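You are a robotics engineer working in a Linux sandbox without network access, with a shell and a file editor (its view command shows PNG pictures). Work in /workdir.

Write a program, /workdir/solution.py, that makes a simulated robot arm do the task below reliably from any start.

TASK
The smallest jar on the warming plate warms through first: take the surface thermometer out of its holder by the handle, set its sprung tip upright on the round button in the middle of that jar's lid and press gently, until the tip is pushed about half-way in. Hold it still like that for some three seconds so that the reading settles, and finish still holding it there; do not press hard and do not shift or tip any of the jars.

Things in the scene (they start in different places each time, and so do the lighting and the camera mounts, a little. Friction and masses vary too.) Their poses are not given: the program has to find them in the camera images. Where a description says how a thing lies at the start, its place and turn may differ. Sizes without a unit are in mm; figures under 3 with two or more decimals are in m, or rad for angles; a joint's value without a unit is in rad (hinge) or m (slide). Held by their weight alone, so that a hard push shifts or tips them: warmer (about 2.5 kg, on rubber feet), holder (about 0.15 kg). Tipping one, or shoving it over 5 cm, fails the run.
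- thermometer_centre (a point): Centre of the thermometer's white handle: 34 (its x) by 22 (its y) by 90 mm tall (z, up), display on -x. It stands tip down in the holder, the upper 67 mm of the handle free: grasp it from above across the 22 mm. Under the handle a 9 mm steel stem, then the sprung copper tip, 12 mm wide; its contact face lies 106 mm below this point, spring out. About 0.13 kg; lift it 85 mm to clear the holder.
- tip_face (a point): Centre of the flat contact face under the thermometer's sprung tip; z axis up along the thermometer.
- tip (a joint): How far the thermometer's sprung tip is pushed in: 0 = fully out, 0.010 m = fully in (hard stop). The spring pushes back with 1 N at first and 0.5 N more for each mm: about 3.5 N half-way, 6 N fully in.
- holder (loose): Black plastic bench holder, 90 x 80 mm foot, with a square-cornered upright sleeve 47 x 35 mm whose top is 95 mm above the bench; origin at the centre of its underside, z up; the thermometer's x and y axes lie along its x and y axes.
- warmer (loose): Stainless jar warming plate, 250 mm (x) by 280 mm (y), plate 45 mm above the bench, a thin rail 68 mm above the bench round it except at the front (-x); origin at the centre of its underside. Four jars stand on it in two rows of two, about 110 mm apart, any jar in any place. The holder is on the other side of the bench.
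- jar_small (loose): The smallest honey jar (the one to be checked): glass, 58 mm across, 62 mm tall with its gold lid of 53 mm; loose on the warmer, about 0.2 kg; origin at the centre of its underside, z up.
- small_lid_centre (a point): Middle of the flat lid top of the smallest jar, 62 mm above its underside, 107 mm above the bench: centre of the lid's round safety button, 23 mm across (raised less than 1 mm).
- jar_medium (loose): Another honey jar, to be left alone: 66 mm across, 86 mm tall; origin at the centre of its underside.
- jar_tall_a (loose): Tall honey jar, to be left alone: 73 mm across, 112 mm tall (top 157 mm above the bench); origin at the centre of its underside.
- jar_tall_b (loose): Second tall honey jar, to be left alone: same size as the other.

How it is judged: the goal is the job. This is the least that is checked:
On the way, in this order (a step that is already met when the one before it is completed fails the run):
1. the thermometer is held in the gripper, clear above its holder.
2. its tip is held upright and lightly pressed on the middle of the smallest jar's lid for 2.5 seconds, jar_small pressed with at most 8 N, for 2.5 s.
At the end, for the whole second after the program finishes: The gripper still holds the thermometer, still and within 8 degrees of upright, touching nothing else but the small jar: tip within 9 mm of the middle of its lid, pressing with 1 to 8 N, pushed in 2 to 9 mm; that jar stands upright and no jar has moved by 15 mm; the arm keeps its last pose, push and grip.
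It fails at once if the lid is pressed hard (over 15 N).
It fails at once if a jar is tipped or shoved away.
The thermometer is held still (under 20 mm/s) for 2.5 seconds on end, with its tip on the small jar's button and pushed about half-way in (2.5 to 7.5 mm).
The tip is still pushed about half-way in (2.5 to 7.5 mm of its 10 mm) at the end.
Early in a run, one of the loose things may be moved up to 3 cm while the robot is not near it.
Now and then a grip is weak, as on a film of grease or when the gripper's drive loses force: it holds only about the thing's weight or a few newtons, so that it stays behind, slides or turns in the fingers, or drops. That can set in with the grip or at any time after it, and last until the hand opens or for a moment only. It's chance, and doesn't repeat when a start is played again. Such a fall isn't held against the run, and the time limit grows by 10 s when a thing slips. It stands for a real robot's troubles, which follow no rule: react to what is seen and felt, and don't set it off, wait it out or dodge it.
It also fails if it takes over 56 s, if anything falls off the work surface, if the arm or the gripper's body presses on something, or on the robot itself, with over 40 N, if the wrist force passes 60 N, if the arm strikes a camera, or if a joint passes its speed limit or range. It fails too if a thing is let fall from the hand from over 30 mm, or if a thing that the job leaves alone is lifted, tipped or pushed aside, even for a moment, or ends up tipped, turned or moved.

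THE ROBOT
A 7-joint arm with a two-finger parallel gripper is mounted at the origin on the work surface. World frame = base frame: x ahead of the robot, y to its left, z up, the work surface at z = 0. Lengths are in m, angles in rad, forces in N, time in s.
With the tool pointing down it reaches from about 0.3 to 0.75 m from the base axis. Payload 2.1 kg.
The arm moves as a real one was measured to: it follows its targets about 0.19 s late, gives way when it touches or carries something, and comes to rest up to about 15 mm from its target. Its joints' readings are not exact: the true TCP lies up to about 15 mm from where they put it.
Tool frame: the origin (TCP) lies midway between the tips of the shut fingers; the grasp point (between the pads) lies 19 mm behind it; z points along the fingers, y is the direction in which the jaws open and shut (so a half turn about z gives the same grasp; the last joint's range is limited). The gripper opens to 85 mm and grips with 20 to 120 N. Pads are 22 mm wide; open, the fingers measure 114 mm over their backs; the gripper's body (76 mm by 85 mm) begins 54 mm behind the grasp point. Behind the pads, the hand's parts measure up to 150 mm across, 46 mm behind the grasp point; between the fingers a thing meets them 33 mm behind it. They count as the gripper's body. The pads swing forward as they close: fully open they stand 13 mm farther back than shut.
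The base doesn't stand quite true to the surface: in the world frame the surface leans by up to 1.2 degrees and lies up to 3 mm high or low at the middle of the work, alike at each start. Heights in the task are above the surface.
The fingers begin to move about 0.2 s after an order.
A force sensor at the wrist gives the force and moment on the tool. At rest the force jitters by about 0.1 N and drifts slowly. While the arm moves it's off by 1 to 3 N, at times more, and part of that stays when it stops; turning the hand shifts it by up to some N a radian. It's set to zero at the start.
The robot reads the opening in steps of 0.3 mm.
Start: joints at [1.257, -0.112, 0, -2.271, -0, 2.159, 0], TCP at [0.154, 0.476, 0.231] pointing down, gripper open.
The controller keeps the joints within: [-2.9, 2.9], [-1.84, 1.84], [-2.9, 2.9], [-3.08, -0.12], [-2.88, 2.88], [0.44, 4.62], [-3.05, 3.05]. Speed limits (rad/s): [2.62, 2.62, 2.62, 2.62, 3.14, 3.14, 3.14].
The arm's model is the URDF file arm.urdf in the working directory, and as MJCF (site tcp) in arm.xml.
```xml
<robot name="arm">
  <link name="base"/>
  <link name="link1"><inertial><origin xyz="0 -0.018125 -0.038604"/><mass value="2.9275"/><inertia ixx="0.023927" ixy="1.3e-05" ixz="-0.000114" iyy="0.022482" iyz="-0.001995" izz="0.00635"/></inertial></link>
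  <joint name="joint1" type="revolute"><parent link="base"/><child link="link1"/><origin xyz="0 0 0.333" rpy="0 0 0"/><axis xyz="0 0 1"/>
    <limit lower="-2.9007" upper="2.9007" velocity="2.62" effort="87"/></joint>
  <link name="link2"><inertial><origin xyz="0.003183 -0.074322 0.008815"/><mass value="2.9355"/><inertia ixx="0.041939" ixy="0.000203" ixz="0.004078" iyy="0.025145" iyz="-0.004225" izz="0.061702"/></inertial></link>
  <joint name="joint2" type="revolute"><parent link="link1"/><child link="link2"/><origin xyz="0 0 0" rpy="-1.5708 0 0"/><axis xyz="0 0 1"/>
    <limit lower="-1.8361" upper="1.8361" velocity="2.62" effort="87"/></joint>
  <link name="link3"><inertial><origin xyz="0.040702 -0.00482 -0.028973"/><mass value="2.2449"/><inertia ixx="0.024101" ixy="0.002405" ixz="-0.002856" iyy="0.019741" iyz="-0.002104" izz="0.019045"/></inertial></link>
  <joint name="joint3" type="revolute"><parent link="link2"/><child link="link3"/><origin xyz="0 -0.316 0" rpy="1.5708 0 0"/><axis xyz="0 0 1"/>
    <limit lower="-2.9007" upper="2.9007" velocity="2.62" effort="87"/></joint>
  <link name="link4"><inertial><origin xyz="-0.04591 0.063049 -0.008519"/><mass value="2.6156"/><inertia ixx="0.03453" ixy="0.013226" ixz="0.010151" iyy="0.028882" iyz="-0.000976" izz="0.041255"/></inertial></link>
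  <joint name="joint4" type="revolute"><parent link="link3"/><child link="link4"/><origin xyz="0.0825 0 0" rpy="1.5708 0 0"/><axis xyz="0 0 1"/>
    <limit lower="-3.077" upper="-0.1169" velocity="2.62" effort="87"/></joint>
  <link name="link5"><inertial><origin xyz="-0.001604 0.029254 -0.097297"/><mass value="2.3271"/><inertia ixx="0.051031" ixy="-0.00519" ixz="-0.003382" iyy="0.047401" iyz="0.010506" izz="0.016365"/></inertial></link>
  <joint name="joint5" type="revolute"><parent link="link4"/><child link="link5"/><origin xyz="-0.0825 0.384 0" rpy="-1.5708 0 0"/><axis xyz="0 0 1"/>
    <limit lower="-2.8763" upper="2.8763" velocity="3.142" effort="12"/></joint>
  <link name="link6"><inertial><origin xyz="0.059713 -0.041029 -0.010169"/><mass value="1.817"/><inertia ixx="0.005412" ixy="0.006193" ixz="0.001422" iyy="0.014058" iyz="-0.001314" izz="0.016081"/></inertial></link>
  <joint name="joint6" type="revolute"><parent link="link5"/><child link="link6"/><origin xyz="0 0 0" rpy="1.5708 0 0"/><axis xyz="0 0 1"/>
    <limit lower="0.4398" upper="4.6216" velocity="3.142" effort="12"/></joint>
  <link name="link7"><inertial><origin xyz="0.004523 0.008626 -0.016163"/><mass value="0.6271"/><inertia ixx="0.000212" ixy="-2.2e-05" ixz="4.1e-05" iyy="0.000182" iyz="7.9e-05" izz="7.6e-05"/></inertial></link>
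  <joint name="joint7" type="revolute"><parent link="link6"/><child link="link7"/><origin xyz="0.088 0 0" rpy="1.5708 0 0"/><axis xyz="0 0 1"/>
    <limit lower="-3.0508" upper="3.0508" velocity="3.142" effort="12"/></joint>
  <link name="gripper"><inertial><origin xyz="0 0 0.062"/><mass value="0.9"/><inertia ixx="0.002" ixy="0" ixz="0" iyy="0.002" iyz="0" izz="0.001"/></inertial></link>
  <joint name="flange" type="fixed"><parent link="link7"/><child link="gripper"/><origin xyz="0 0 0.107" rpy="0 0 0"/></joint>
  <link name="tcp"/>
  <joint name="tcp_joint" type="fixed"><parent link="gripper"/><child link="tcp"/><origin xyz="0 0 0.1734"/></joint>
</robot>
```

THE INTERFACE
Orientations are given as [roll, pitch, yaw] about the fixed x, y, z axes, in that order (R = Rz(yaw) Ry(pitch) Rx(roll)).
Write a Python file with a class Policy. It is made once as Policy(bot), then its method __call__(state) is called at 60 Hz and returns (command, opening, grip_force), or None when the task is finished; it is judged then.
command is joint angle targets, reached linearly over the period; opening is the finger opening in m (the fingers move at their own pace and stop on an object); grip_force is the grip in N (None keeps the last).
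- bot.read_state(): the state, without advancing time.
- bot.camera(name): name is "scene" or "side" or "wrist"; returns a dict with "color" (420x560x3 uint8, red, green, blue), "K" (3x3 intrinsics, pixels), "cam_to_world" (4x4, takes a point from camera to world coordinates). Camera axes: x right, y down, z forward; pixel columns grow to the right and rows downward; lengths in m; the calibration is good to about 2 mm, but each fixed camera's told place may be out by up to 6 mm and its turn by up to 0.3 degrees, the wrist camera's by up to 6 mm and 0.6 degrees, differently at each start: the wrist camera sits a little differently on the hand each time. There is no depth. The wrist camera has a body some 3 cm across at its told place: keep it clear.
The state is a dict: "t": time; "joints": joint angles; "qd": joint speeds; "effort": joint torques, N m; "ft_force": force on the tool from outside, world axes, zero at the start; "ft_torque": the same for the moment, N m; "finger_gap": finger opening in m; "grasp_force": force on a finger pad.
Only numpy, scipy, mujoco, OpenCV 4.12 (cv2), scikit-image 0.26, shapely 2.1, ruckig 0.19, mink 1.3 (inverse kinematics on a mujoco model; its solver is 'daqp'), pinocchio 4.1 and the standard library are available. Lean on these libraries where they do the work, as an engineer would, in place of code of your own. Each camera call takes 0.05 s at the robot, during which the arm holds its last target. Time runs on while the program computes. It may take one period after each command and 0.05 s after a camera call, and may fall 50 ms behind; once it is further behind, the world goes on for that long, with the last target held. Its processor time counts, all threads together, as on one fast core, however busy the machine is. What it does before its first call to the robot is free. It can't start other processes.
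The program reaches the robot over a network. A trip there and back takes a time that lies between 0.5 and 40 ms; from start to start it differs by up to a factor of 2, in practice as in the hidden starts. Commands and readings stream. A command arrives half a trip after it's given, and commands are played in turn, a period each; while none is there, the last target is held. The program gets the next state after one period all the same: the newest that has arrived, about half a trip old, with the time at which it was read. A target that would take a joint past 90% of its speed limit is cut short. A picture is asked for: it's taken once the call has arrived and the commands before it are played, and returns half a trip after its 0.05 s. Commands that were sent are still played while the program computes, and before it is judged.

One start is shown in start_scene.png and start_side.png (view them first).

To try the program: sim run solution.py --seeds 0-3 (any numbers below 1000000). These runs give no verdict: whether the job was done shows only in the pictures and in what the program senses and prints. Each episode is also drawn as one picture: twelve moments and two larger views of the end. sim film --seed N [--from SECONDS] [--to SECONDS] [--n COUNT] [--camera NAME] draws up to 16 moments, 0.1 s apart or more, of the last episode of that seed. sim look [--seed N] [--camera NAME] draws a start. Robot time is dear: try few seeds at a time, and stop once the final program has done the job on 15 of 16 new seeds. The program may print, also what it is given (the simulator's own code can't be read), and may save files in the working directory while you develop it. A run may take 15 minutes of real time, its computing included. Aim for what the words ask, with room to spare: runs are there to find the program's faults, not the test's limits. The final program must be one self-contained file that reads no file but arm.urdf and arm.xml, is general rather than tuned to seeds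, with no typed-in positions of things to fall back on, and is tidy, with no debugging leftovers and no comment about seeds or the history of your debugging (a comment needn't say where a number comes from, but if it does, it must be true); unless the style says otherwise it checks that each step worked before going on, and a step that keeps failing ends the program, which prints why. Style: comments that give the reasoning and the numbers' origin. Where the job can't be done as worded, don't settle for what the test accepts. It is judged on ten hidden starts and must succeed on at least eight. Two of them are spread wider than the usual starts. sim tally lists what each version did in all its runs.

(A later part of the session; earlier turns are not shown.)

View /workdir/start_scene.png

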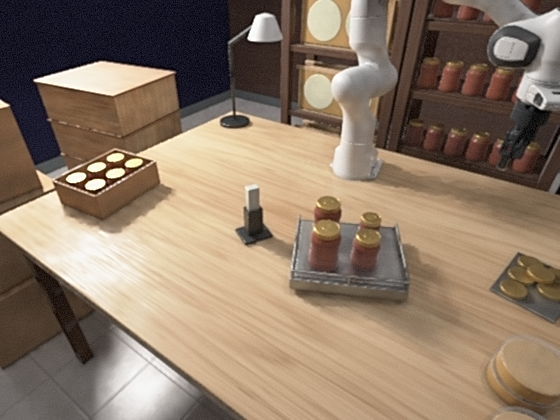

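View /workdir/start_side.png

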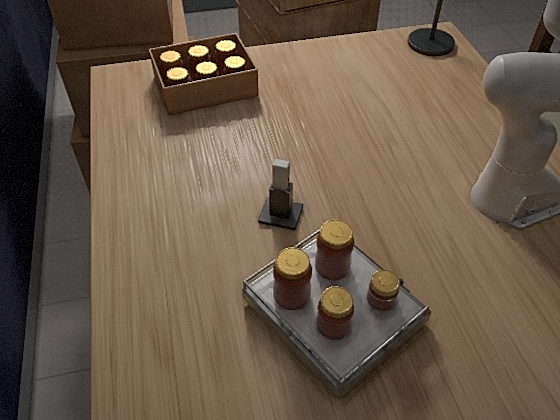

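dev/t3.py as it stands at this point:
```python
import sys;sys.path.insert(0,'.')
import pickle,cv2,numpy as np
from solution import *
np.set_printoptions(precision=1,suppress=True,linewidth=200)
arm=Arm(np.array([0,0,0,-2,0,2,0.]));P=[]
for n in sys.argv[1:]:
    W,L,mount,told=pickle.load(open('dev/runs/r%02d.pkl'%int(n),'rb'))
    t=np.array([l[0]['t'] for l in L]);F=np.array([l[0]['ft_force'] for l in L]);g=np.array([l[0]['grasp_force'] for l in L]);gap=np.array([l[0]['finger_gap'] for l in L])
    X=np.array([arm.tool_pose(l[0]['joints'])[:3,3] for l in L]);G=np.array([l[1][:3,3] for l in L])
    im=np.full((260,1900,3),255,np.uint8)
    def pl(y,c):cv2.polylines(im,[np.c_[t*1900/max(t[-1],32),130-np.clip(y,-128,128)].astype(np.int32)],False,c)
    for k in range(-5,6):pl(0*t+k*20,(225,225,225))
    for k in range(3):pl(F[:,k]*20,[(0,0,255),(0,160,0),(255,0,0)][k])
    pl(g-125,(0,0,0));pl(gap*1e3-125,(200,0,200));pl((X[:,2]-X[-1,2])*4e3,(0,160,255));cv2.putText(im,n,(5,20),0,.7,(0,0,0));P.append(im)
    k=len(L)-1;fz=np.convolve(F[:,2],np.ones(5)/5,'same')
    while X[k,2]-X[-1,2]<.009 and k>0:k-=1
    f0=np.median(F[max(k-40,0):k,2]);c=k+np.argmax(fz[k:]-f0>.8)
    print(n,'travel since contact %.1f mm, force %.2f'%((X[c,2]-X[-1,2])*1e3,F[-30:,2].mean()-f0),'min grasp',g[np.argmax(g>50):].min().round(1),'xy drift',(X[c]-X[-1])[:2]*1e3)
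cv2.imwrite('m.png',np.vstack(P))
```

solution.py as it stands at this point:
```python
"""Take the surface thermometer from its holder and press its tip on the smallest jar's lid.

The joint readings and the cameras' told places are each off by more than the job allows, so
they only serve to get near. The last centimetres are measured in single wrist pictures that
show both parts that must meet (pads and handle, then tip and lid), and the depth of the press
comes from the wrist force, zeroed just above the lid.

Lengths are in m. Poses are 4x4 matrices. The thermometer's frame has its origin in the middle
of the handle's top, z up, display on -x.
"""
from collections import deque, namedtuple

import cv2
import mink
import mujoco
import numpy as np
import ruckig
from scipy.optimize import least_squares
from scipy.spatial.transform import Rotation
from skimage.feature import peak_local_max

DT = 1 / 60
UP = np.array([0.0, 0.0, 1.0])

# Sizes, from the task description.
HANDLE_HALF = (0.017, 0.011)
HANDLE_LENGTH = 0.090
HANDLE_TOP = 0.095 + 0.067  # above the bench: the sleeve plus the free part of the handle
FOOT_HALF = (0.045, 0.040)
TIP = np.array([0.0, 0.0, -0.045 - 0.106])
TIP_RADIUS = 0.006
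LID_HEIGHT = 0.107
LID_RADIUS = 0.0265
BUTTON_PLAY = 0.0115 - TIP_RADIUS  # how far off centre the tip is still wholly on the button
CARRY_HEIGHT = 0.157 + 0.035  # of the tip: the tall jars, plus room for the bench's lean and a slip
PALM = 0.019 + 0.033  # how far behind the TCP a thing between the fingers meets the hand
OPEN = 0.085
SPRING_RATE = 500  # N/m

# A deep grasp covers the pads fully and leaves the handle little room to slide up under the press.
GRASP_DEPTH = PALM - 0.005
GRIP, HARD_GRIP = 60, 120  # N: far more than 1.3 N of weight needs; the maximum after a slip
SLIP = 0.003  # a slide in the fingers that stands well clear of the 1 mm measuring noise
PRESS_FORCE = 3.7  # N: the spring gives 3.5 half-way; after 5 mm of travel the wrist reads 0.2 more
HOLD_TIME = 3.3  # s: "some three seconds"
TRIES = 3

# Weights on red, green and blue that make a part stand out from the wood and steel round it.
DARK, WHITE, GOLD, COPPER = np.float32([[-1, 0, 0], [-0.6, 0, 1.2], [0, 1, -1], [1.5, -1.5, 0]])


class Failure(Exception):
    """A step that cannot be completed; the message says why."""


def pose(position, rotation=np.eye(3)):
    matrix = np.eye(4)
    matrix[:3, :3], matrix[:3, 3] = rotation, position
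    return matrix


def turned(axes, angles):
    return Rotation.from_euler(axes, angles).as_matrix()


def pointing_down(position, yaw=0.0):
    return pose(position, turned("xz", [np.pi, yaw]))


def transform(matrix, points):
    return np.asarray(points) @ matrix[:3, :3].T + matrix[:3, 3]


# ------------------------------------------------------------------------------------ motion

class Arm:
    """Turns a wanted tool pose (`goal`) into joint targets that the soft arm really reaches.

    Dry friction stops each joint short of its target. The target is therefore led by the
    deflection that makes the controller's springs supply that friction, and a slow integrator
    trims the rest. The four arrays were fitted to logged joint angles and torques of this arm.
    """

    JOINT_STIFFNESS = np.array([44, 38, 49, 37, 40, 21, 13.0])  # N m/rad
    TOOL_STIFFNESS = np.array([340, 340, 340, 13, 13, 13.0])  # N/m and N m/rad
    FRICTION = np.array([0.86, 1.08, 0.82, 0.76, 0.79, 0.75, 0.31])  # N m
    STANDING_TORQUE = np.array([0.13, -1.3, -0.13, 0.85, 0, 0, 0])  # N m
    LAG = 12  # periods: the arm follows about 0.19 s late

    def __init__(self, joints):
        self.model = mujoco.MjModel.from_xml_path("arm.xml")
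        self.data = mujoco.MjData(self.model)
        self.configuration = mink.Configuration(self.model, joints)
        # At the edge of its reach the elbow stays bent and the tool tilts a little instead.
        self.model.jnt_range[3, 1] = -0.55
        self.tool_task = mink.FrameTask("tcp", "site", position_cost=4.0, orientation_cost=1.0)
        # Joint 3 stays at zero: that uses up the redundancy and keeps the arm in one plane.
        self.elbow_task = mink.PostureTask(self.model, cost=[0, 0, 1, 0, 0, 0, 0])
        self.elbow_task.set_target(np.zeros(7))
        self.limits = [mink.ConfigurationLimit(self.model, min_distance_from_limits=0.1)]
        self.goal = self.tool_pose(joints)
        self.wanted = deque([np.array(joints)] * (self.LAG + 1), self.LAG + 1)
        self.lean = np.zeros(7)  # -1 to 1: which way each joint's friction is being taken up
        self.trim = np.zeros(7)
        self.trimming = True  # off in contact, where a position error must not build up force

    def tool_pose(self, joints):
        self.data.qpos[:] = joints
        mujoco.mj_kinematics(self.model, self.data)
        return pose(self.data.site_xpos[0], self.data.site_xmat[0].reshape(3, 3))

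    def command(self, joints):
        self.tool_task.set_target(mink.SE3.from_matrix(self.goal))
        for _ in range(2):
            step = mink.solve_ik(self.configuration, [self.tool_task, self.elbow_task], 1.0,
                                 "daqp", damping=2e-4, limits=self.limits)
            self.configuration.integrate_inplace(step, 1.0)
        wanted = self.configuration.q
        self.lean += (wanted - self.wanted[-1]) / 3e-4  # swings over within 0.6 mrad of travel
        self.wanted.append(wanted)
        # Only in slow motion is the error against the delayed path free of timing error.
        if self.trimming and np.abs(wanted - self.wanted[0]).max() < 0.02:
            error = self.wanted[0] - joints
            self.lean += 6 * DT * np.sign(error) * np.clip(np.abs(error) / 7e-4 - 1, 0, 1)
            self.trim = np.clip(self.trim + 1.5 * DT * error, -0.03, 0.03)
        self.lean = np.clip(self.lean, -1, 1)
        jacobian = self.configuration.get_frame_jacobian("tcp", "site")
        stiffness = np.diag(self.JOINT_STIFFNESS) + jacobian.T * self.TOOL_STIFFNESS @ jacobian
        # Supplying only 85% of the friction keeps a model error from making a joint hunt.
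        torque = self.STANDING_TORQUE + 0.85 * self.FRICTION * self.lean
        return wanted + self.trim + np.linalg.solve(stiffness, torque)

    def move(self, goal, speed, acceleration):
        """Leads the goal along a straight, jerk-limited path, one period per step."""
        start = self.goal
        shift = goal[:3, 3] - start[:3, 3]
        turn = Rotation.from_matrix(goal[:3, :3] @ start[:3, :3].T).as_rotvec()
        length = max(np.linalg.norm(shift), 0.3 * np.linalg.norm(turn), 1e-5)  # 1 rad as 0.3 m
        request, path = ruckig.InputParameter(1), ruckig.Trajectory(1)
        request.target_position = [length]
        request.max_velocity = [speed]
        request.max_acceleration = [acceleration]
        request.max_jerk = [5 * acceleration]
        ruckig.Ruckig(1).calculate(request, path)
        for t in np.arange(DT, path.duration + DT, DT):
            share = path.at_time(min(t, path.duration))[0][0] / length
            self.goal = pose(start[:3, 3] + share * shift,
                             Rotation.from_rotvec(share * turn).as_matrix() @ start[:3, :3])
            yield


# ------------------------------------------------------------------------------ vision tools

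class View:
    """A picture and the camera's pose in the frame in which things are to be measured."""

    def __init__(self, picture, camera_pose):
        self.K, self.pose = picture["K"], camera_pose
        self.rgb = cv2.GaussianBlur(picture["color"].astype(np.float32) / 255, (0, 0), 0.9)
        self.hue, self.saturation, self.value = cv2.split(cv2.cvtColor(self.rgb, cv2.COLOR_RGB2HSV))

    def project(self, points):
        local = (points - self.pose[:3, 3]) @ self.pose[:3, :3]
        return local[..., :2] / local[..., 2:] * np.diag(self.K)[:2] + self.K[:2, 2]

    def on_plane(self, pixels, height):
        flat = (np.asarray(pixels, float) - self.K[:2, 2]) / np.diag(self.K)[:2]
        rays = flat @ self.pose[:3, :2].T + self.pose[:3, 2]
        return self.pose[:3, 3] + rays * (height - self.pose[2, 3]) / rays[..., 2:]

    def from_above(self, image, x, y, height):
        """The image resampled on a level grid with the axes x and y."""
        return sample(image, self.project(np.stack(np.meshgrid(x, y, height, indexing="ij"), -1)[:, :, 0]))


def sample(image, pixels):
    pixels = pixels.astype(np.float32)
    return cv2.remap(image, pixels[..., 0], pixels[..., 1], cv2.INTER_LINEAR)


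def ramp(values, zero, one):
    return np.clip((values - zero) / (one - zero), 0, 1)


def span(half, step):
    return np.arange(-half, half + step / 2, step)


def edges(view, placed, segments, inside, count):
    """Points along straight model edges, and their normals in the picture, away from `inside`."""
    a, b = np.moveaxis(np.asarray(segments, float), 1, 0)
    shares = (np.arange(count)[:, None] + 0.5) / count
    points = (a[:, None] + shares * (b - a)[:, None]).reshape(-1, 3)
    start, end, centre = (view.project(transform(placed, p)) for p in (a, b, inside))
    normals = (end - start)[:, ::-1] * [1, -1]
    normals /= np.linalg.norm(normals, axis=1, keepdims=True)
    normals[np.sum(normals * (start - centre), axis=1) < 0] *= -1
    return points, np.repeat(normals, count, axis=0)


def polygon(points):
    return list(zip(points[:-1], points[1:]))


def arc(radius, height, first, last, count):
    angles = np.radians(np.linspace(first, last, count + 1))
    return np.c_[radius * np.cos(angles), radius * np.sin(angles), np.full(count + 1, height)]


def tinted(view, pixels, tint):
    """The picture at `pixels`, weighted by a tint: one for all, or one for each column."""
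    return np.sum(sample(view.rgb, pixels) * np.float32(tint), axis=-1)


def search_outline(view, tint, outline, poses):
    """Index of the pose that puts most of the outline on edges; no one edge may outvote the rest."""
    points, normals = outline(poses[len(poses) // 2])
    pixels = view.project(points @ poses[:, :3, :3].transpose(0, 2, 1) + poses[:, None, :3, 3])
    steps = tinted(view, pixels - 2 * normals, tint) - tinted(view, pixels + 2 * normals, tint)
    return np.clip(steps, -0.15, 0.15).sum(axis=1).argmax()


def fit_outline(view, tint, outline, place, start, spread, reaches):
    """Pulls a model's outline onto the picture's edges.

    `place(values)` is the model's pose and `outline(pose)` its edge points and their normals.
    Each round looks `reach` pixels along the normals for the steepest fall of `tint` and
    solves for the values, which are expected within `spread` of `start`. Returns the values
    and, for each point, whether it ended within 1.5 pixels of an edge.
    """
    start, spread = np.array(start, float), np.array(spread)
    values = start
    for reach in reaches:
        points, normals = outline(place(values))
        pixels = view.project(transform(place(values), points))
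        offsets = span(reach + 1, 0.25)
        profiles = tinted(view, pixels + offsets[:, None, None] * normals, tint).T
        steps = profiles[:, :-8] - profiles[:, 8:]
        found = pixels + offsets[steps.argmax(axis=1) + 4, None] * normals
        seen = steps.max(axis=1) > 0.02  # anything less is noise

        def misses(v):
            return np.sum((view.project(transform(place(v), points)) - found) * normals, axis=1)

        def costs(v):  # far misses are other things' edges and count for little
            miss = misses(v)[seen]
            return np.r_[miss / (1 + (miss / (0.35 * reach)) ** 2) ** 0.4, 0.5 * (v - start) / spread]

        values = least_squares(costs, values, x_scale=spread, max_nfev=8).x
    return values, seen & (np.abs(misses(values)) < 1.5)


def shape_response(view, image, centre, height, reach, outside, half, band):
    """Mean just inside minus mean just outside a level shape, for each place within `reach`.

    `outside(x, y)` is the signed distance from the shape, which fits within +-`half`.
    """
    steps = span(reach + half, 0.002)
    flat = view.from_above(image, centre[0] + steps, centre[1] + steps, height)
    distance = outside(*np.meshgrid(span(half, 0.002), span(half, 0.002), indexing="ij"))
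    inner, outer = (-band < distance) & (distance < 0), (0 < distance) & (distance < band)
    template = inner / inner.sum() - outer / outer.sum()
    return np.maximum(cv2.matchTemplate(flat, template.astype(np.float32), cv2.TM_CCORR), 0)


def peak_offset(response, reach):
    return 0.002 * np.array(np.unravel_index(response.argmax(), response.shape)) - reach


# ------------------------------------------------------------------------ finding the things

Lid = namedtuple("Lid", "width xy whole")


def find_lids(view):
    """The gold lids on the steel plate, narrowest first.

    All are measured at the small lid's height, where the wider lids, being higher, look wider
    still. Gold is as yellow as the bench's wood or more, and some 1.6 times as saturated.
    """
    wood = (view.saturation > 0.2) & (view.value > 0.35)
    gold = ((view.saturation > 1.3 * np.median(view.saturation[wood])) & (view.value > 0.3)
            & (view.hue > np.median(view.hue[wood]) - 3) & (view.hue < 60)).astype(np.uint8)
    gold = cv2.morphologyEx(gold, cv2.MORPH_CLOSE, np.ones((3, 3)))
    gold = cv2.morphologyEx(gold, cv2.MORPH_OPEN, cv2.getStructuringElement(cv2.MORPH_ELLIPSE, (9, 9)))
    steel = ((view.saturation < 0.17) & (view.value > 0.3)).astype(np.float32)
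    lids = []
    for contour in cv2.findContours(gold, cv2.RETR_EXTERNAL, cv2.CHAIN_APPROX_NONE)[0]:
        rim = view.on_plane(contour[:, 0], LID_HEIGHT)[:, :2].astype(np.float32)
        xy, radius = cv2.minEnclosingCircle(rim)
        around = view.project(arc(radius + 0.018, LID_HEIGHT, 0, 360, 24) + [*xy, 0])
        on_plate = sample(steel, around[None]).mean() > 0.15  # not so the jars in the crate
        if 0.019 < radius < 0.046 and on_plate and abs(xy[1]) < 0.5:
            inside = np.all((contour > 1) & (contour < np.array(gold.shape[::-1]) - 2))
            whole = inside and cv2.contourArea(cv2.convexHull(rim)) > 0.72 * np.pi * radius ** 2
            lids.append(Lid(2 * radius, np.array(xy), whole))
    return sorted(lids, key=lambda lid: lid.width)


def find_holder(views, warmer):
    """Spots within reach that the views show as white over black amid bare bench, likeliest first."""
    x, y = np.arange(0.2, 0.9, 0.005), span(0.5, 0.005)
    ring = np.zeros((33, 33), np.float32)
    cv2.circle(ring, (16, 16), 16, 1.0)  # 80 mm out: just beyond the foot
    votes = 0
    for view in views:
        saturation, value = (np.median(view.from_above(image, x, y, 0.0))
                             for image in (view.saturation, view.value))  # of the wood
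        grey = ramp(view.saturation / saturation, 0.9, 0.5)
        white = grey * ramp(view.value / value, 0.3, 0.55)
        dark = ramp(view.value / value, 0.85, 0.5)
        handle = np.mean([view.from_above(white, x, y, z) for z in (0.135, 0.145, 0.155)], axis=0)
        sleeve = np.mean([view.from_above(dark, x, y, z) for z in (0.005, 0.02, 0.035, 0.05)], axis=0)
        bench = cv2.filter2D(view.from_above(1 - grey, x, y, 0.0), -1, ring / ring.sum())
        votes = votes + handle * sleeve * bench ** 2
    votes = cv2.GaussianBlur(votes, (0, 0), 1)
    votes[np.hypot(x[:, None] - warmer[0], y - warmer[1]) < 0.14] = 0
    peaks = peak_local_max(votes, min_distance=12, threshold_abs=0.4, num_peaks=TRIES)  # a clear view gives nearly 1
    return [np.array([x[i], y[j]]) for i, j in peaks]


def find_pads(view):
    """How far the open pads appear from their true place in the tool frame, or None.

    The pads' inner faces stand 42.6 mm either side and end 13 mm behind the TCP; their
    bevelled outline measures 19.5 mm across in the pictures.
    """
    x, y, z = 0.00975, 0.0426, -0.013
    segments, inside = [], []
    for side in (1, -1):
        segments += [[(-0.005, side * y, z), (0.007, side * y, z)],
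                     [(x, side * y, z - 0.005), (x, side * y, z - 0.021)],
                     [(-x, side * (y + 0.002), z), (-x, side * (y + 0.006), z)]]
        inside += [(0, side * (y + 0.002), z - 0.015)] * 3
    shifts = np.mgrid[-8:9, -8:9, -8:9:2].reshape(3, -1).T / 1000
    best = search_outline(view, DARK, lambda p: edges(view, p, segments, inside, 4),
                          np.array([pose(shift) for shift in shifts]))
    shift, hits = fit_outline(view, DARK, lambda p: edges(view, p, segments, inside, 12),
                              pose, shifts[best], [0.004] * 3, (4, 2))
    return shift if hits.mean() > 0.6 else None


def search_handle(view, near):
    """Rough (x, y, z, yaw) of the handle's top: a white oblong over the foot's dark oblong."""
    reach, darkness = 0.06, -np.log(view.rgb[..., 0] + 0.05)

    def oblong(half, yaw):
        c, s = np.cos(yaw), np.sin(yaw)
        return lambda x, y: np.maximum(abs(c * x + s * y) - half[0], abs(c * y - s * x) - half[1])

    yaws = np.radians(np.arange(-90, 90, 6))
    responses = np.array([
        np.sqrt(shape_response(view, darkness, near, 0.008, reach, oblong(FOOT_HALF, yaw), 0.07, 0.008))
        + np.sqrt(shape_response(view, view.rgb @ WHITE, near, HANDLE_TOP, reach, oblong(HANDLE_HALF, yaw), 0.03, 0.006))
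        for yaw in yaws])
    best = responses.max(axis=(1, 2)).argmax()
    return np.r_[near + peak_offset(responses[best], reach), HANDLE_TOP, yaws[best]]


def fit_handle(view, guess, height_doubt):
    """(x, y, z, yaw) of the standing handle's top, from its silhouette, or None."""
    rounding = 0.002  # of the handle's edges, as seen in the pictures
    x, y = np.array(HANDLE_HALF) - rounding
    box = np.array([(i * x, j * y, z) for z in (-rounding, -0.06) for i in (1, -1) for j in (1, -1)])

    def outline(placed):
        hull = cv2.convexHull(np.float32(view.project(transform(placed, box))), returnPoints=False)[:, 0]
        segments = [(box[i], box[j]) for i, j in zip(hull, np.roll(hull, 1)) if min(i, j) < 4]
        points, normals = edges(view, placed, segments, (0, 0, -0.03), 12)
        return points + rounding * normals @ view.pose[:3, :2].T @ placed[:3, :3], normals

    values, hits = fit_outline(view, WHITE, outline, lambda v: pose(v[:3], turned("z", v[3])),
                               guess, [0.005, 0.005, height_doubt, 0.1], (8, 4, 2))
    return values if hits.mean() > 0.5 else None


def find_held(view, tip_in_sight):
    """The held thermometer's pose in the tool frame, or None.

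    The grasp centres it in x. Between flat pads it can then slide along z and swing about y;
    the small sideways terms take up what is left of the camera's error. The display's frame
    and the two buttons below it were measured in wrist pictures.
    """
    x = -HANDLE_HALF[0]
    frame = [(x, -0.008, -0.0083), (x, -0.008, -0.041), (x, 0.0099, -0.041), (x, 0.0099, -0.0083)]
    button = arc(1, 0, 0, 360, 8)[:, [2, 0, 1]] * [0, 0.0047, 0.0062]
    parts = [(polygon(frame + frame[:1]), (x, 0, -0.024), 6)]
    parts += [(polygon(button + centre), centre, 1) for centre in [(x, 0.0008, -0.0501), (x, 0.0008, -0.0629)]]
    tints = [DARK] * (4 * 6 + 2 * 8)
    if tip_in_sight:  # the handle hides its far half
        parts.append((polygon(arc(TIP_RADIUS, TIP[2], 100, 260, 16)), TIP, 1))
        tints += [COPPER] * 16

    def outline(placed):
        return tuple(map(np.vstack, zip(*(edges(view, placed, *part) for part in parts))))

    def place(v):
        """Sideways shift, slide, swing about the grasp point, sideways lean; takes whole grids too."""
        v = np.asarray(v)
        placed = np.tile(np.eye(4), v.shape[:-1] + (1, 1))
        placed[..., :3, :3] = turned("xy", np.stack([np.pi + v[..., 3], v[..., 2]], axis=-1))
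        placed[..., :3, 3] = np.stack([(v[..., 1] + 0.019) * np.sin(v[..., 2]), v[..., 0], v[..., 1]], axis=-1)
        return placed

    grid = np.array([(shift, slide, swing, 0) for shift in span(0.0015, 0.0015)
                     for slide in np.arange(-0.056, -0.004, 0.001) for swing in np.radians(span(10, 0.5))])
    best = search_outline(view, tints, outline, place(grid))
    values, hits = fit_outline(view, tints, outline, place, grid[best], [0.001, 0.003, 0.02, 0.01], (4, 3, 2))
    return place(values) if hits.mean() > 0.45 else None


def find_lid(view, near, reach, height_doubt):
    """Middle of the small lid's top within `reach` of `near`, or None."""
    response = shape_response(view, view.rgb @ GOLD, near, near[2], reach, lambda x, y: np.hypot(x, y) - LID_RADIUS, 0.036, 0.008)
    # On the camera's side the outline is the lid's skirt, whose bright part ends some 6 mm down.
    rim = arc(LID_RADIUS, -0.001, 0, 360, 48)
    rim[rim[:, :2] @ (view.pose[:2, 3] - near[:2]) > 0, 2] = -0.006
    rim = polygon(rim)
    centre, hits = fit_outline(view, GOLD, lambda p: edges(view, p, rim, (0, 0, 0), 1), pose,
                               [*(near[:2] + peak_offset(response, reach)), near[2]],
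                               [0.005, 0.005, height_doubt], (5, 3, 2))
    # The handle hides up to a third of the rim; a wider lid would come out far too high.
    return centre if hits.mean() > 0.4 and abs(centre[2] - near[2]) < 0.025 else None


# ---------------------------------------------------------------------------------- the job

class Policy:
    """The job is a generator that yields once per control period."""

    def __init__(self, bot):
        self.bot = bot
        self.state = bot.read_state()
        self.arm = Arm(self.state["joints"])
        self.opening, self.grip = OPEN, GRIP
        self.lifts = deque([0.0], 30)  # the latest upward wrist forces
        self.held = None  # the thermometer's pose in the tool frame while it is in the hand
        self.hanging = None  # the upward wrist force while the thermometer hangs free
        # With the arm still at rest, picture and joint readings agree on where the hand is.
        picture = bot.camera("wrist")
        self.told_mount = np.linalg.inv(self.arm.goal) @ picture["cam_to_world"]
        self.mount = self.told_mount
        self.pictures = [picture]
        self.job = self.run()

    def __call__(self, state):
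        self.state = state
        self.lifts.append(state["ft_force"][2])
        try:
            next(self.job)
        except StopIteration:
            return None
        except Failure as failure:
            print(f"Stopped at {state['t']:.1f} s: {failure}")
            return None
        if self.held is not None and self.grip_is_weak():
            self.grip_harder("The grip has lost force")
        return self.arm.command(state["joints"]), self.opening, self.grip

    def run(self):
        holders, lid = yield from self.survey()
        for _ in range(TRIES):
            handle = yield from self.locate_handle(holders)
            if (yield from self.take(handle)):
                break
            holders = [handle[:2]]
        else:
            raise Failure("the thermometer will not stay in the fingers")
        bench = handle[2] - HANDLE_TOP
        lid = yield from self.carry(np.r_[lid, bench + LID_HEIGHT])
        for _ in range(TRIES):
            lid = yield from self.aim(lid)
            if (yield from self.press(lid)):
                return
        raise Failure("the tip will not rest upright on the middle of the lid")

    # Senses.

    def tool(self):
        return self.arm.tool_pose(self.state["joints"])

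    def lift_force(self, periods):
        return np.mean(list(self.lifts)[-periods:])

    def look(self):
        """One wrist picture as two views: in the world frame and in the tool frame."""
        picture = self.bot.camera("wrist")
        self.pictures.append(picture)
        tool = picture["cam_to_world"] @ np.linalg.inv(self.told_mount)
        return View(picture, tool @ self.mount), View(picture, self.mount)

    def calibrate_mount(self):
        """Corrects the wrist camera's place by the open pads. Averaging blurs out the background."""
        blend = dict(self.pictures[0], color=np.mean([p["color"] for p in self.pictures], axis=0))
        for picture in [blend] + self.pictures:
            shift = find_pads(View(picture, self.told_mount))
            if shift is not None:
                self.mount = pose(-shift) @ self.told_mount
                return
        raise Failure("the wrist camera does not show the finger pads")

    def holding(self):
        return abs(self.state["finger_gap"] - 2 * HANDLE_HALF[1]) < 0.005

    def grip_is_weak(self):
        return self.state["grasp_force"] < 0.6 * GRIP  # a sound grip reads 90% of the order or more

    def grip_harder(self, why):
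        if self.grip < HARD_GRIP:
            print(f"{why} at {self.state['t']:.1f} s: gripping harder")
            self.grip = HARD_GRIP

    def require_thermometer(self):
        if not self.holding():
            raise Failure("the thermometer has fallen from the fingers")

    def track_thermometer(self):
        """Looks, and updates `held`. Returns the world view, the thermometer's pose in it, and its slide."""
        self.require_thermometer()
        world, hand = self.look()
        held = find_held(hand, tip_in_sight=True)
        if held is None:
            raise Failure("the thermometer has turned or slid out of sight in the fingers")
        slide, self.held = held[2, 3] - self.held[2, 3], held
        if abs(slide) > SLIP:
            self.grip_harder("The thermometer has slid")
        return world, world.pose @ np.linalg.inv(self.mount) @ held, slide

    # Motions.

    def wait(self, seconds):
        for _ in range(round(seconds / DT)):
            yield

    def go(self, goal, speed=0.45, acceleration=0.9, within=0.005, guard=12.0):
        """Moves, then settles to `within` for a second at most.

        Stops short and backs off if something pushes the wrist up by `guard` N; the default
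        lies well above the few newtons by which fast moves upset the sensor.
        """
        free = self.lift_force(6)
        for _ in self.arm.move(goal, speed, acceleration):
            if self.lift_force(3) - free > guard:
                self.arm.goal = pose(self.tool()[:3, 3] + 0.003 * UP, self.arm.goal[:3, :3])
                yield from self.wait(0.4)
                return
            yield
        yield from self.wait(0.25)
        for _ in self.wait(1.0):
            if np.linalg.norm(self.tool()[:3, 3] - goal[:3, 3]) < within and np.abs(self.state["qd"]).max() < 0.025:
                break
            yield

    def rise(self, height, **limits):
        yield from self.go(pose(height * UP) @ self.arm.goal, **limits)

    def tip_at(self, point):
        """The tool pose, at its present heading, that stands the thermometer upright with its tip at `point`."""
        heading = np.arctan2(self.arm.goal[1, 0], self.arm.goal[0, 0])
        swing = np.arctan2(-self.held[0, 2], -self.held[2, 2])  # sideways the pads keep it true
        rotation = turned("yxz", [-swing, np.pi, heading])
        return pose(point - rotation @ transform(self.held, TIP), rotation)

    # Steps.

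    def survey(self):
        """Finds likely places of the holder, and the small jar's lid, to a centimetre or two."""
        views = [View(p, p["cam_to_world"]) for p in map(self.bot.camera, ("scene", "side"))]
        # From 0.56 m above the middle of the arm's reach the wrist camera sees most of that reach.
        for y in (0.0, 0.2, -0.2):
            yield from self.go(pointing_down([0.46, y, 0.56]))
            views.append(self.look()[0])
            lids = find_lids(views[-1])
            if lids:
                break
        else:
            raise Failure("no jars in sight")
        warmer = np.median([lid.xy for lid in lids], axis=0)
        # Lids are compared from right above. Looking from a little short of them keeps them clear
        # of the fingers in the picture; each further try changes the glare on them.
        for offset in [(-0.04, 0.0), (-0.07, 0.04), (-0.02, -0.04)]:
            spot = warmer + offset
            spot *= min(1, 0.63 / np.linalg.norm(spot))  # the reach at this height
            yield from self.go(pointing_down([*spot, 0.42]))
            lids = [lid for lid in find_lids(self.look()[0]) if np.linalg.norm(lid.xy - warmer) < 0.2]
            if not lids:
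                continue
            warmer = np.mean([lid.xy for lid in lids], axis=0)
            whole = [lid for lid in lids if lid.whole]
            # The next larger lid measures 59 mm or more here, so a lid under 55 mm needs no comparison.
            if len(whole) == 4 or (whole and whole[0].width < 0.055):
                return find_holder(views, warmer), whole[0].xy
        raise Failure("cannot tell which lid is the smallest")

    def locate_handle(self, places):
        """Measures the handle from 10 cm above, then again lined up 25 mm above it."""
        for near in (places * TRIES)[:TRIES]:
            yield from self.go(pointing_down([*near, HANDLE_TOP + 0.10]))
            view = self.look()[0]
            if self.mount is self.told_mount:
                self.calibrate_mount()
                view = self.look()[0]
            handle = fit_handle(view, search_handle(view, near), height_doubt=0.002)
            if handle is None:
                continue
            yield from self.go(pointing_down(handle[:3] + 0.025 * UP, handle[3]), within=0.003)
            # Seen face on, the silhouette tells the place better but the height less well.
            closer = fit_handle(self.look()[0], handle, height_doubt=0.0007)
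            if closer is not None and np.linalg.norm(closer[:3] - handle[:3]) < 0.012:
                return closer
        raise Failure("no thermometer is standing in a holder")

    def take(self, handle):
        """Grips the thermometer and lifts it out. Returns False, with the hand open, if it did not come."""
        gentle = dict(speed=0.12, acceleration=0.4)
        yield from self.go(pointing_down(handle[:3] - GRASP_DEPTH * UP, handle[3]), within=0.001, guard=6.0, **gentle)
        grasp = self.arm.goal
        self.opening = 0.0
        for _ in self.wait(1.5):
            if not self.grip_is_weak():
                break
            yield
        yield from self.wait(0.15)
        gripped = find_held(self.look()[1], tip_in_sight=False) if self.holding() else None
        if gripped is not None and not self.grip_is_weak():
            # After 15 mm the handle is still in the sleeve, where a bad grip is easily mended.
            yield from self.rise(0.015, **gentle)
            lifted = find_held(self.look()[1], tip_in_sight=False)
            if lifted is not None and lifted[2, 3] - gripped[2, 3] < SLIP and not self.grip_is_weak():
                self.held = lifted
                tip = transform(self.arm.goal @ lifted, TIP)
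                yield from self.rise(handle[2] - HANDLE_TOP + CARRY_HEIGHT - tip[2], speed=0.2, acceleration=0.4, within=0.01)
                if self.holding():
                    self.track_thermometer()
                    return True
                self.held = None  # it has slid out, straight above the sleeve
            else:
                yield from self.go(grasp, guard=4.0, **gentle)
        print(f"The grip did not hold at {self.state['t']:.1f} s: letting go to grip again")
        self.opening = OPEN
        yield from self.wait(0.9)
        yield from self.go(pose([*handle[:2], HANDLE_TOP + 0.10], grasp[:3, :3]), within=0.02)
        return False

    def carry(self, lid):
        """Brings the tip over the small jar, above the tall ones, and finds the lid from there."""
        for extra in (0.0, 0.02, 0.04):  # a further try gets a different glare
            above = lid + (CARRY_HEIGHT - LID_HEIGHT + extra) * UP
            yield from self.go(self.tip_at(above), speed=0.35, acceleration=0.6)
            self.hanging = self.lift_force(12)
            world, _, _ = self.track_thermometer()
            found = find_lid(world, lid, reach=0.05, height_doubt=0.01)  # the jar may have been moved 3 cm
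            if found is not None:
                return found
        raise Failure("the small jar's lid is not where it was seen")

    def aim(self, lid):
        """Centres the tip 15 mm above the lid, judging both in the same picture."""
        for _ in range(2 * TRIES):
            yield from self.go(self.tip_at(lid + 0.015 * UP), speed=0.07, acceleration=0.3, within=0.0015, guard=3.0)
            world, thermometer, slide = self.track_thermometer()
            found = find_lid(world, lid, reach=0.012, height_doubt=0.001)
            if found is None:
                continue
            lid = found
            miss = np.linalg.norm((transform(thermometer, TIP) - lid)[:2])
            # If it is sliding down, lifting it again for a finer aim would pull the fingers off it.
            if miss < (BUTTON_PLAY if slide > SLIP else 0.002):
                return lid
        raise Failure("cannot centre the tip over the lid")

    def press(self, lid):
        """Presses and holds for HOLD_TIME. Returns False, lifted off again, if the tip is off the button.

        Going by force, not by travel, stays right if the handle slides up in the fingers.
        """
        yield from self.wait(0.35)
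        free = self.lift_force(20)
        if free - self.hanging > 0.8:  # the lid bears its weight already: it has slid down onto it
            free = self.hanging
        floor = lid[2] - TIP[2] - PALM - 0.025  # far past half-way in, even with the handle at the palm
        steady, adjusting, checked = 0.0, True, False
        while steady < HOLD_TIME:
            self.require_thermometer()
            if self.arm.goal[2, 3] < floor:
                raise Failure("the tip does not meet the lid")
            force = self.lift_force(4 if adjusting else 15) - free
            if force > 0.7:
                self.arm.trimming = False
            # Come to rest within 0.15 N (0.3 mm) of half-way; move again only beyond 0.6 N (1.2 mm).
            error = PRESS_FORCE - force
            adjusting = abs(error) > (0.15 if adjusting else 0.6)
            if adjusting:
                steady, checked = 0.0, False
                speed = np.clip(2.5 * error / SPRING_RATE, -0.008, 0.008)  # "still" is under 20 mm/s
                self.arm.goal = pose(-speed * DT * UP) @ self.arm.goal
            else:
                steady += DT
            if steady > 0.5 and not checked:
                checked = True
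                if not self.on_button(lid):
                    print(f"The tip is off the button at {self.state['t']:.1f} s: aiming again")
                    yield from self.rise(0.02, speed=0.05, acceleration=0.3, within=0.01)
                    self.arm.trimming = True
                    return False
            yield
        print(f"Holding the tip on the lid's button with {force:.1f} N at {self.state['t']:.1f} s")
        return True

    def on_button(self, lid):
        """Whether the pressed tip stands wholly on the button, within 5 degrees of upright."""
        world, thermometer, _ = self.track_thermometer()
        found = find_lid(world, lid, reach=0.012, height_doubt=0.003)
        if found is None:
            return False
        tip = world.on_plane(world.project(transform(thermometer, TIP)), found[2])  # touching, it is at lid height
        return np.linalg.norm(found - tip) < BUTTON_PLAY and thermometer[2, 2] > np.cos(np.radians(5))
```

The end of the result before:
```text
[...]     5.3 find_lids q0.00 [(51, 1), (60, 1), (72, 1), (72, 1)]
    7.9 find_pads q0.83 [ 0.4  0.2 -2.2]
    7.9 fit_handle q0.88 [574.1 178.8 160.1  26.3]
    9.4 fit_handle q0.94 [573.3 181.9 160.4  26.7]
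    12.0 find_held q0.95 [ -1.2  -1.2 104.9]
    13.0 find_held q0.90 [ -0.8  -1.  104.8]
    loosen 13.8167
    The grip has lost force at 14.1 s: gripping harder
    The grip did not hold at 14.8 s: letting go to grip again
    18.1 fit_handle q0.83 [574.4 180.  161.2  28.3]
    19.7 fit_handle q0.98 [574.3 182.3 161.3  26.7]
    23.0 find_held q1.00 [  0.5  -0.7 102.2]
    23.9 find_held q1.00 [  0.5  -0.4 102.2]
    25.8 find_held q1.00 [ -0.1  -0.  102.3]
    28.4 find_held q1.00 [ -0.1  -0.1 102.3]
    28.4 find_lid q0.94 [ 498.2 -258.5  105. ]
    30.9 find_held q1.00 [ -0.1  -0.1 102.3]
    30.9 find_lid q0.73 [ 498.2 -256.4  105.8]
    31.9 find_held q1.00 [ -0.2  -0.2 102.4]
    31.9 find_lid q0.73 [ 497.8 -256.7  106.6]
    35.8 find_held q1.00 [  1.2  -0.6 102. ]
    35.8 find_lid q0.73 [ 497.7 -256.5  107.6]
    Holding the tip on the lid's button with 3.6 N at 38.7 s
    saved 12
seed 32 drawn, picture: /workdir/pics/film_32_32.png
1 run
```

```bash
cd /workdir; python -c "
import pickle,cv2,numpy as np
W=pickle.load(open('dev/runs/r11.pkl','rb'))[0]
cv2.imwrite('m.png',np.hstack([cv2.resize(c['color'][140:330,260:400,::-1],None,fx=3.5,fy=3.5,interpolation=cv2.INTER_CUBIC) for c in W[-4:]]))"; python dev/t3.py 10 11 12 ; cp m.png m2.png; python -c "
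import pickle,cv2,numpy as np
W=pickle.load(open('dev/runs/r11.pkl','rb'))[0]
cv2.imwrite('m.png',np.hstack([cv2.resize(c['color'][140:330,260:400,::-1],None,fx=3.5,fy=3.5,interpolation=cv2.INTER_CUBIC) for c in W[-4:]]))"; sim tally | tail -4
```

View /workdir/m.png

View /workdir/m2.png

```text
10 travel since contact 4.9 mm, force 3.63 min grasp 0.0 xy drift [-0.9 -0.6]
11 travel since contact 4.4 mm, force 3.39 min grasp 0.0 xy drift [-0.4  0.1]
12 travel since contact 4.2 mm, force 3.38 min grasp 0.0 xy drift [-0.9  0.3]
version 8, dev/recorded.py: 1 runs, on seeds 30; peak wrist force 8 N, highest fall 3 mm, largest shift of a thing to be left alone 0 mm
version 9, dev/recorded.py: 1 runs, on seeds 31; peak wrist force 2 N, highest fall 1 mm, largest shift of a thing to be left alone 0 mm
version 10, dev/recorded.py: 1 runs, on seeds 32; peak wrist force 3 N, highest fall 58 mm, largest shift of a thing to be left alone 0 mm
The program as it stands hasn't run.
```

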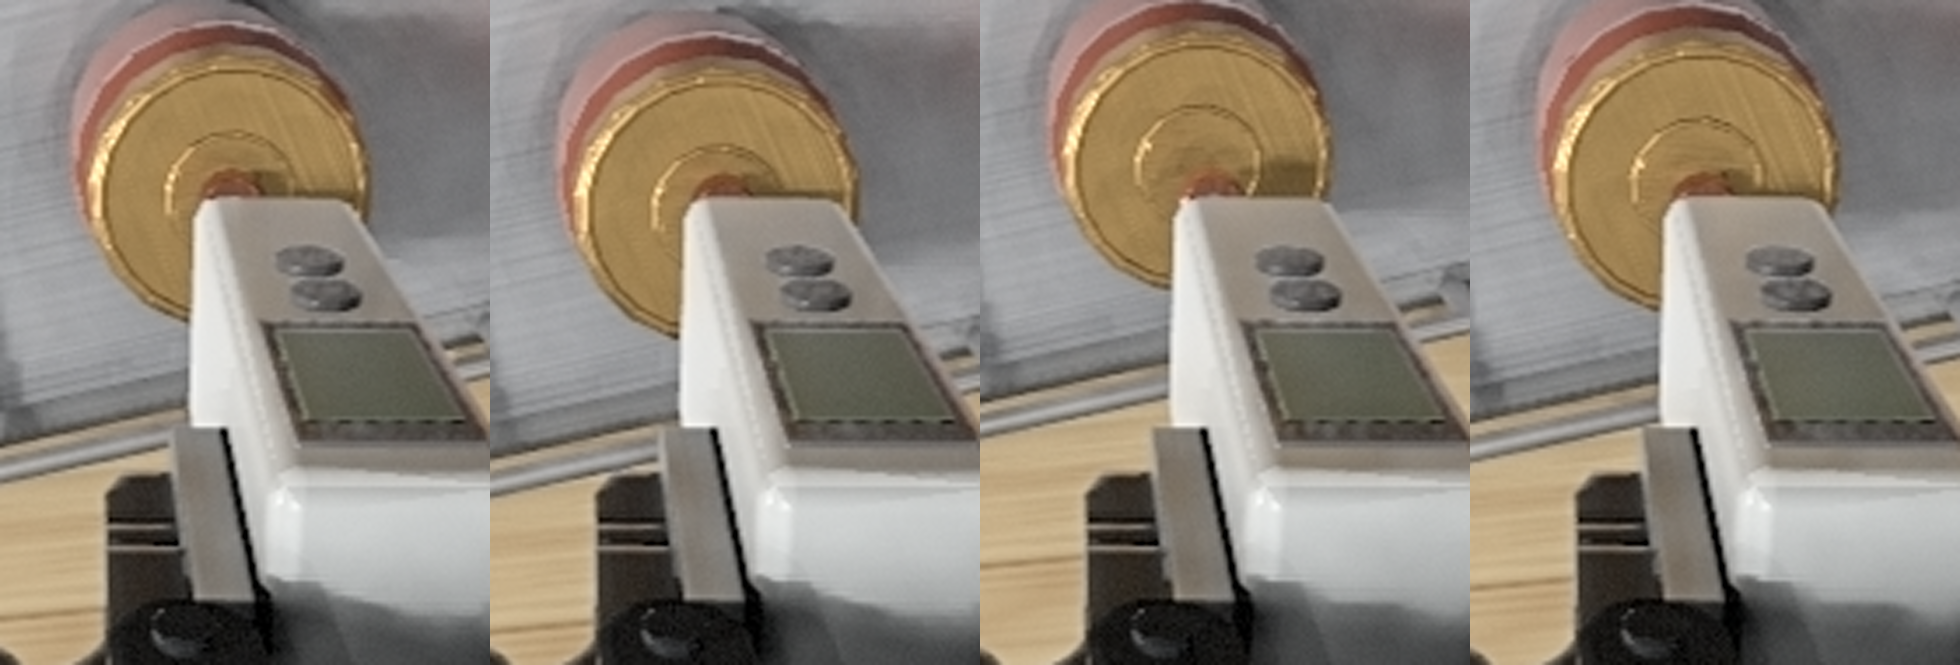

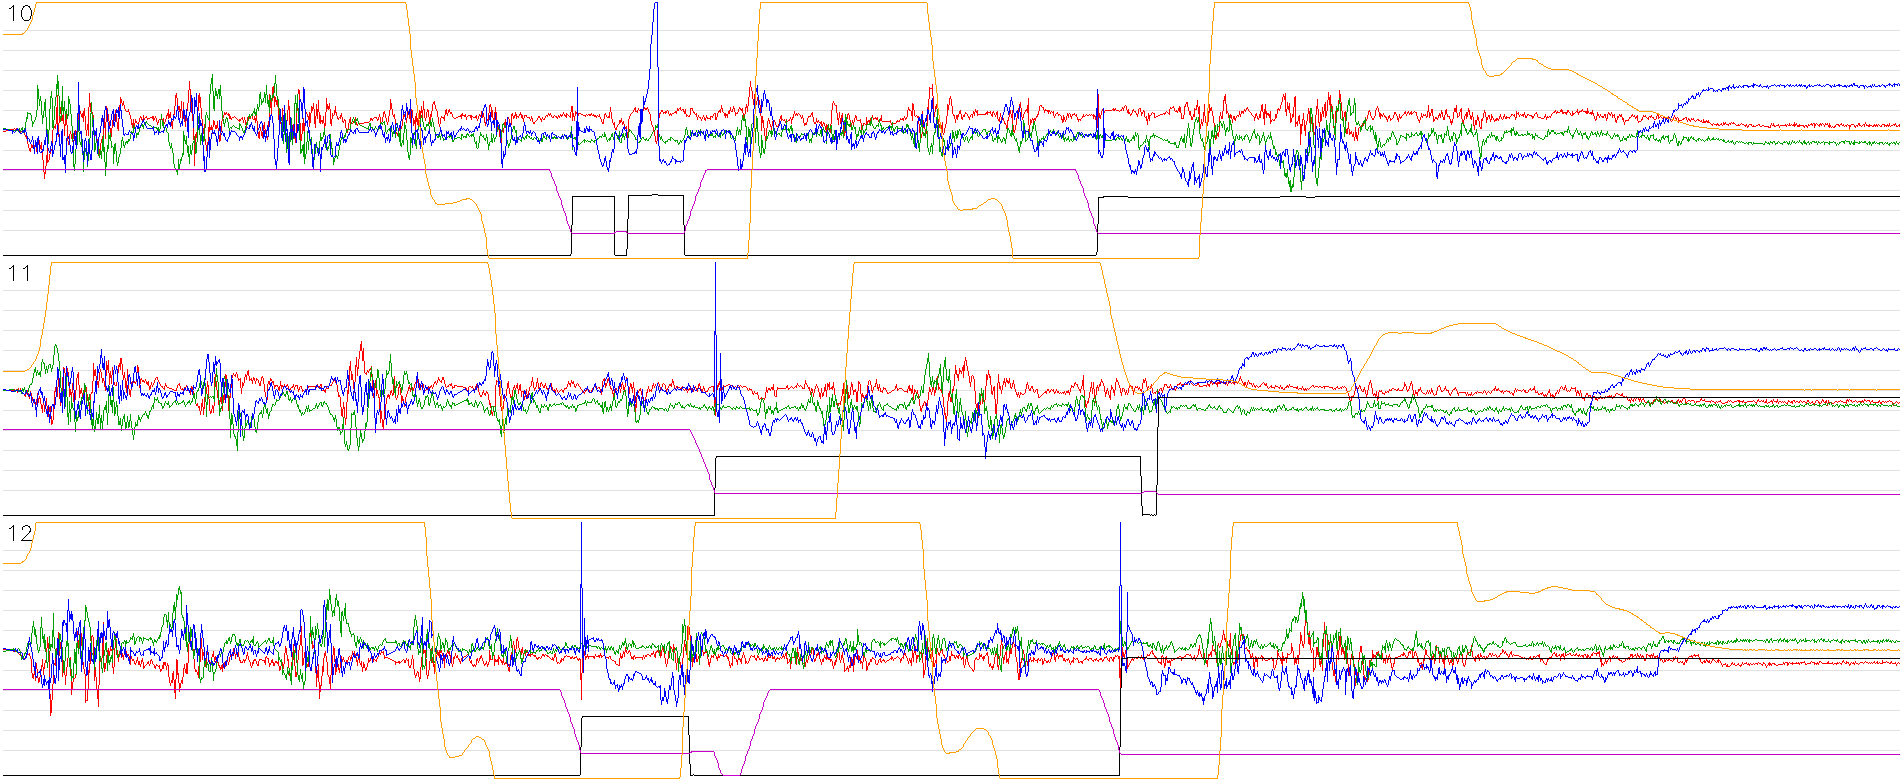

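```bash
cd /workdir; python - <<'E'
s=open('solution.py').read()
def rep(a,b):
    global s
    assert a in s,a
    s=s.replace(a,b)
rep('''def find_held(view, tip_in_sight):
    """The held thermometer's pose in the tool frame, or None.
''','''def find_held(view, tip=None):
    """The held thermometer's pose in the tool frame, or None. `tip` is the tip's face, if in sight.
''')
rep('''    if tip_in_sight:  # the handle hides its far half
        parts.append((polygon(arc(TIP_RADIUS, TIP[2], 100, 260, 16)), TIP, 1))''','''    if tip is not None:  # the handle hides its far half
        parts.append((polygon(arc(TIP_RADIUS, tip[2], 105, 255, 16)), tip, 1))''')
rep(", tip_in_sight=False","");rep("find_held(hand, tip_in_sight=True)","find_held(hand, tip)")
rep("def track_thermometer(self):","def track_thermometer(self, tip=TIP):")
rep("TIP_RADIUS = 0.006\n","TIP_HALF_IN = TIP + 0.005 * UP\nTIP_RADIUS = 0.006\n")
rep('''        world, thermometer, _ = self.track_thermometer()
        found = find_lid(world, lid, reach=0.012, height_doubt=0.003)''','''        world, thermometer, _ = self.track_thermometer(TIP_HALF_IN)
        found = find_lid(world, lid, reach=0.012, height_doubt=0.003)''')
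rep("world.project(transform(thermometer, TIP)), found[2])  # touching, it is at lid height","world.project(transform(thermometer, TIP_HALF_IN)), found[2])  # it is at lid height")
rep('''        self.opening = OPEN
        yield from self.wait(0.9)''','''        self.opening, self.grip = OPEN, GRIP
        yield from self.wait(0.9)''')
rep("speed = np.clip(2.5 * error / SPRING_RATE, -0.008, 0.008)  #","speed = np.sign(error) * np.clip(2.5 * abs(error) / SPRING_RATE, 0.0015, 0.008)  #")
rep("for slide in np.arange(-0.056, -0.004, 0.001) for swing in np.radians(span(10, 0.5))","for slide in np.arange(-0.058, -0.004, 0.001) for swing in np.radians(span(10, 0.5))")
open('solution.py','w').write(s)
E
cat > dev/t5.py <<'E'
import sys;sys.path.insert(0,'.')
import solution as S,pickle,glob,time,cv2,numpy as np
from solution import *
np.set_printoptions(precision=1,suppress=True,linewidth=200)
last={}
_f=S.fit_outline
def fo(*a):
    v,h=_f(*a);last['h']=h.mean();return v,h
S.fit_outline=fo
for f in sorted(glob.glob('dev/runs/*')):
    W,L,mount,told=pickle.load(open(f,'rb'));o=[]
    for k in (-3,-2,-1):
        H=find_held(View(W[k],mount),TIP_HALF_IN if k==-1 else TIP);o+=[transform(H,TIP)*1e3,round(last['h'],2)]
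    T=W[-1]['cam_to_world']@np.linalg.inv(told);v=View(W[-1],T@mount);l=find_lid(v,np.r_[T[:2,3],.107],.02,.003)
    print(f[-7:-4],*o,'miss',(v.on_plane(v.project(transform(T@H,TIP_HALF_IN)),l[2])-l)*1e3,'tilt %.1f'%np.degrees(np.arccos((T@H)[2,2])))
E
python dev/t5.py
```

```text
r00 [  0.4  -0.3 103.5] 0.98 [ -0.1  -0.3 103.7] 1.0 [ -0.1  -0.6 103.7] 1.0 miss [ 2.4 -0.6  0. ] tilt 0.5
r01 [  2.8  -1.3 105.9] 0.93 [  1.8  -1.  105.7] 0.93 [  1.9  -1.  105.8] 0.91 miss [ 3.7 -0.6  0. ] tilt 0.6
r02 [ 0.2  0.3 99.1] 0.88 [ 0.2  0.3 99.1] 0.86 [ 0.2  0.4 99.2] 0.88 miss [3.7 0.5 0. ] tilt 0.5
r03 [ -0.7  -0.7 106.8] 0.86 [ -0.7  -0.7 106.8] 0.86 [ -0.5  -0.7 106.7] 0.86 miss [0.7 0.  0. ] tilt 0.4
r04 [ -1.2   0.1 107.6] 0.84 [ -1.6   0.6 107.4] 0.86 [ -2.    0.4 107.4] 0.84 miss [-0.3 -1.6  0. ] tilt 0.4
r05 [ -0.1   0.2 101.7] 1.0 [ -0.3   0.1 101.8] 1.0 [ -3.3   0.3 101.2] 1.0 miss [ 1.  -0.2 -0. ] tilt 1.1
r06 [ -0.4   0.1 104.7] 0.98 [ -0.5   0.3 104.7] 0.98 [ -0.5   0.4 104.7] 0.98 miss [ 2.   0.4 -0. ] tilt 0.7
r07 [ -1.6  -2.4 105.8] 0.8 [ -2.   -2.2 105.9] 0.86 [ -2.1  -2.3 105.9] 0.86 miss [-1.6  0.   0. ] tilt 0.1
r08 [ -1.6  -0.5 104.2] 1.0 [ -1.9  -0.4 104.1] 0.96 [ -1.9  -0.7 104.3] 1.0 miss [1.3 2.  0. ] tilt 0.1
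r09 [ -0.2  -0.2 104.7] 1.0 [ -0.7   0.3 105. ] 0.95 [ -0.5  -0.  105. ] 0.98 miss [ 0.8 -0.9  0. ] tilt 0.4
r10 [ -0.4   0.6 106. ] 1.0 [ -1.    0.8 106.1] 0.98 [ -0.7   0.7 106. ] 1.0 miss [2.  0.8 0. ] tilt 0.6
r11 [ -4.8  -2.2 120.6] 0.52 [ -0.1  -3.3 125. ] 0.95 [ -0.4  -3.6 124.8] 0.88 miss [3.7 0.7 0. ] tilt 2.0
r12 [ -0.1  -0.2 102.3] 1.0 [ -0.2  -0.2 102.3] 1.0 [  0.1  -0.2 102.2] 1.0 miss [2.6 0.7 0. ] tilt 0.8
```

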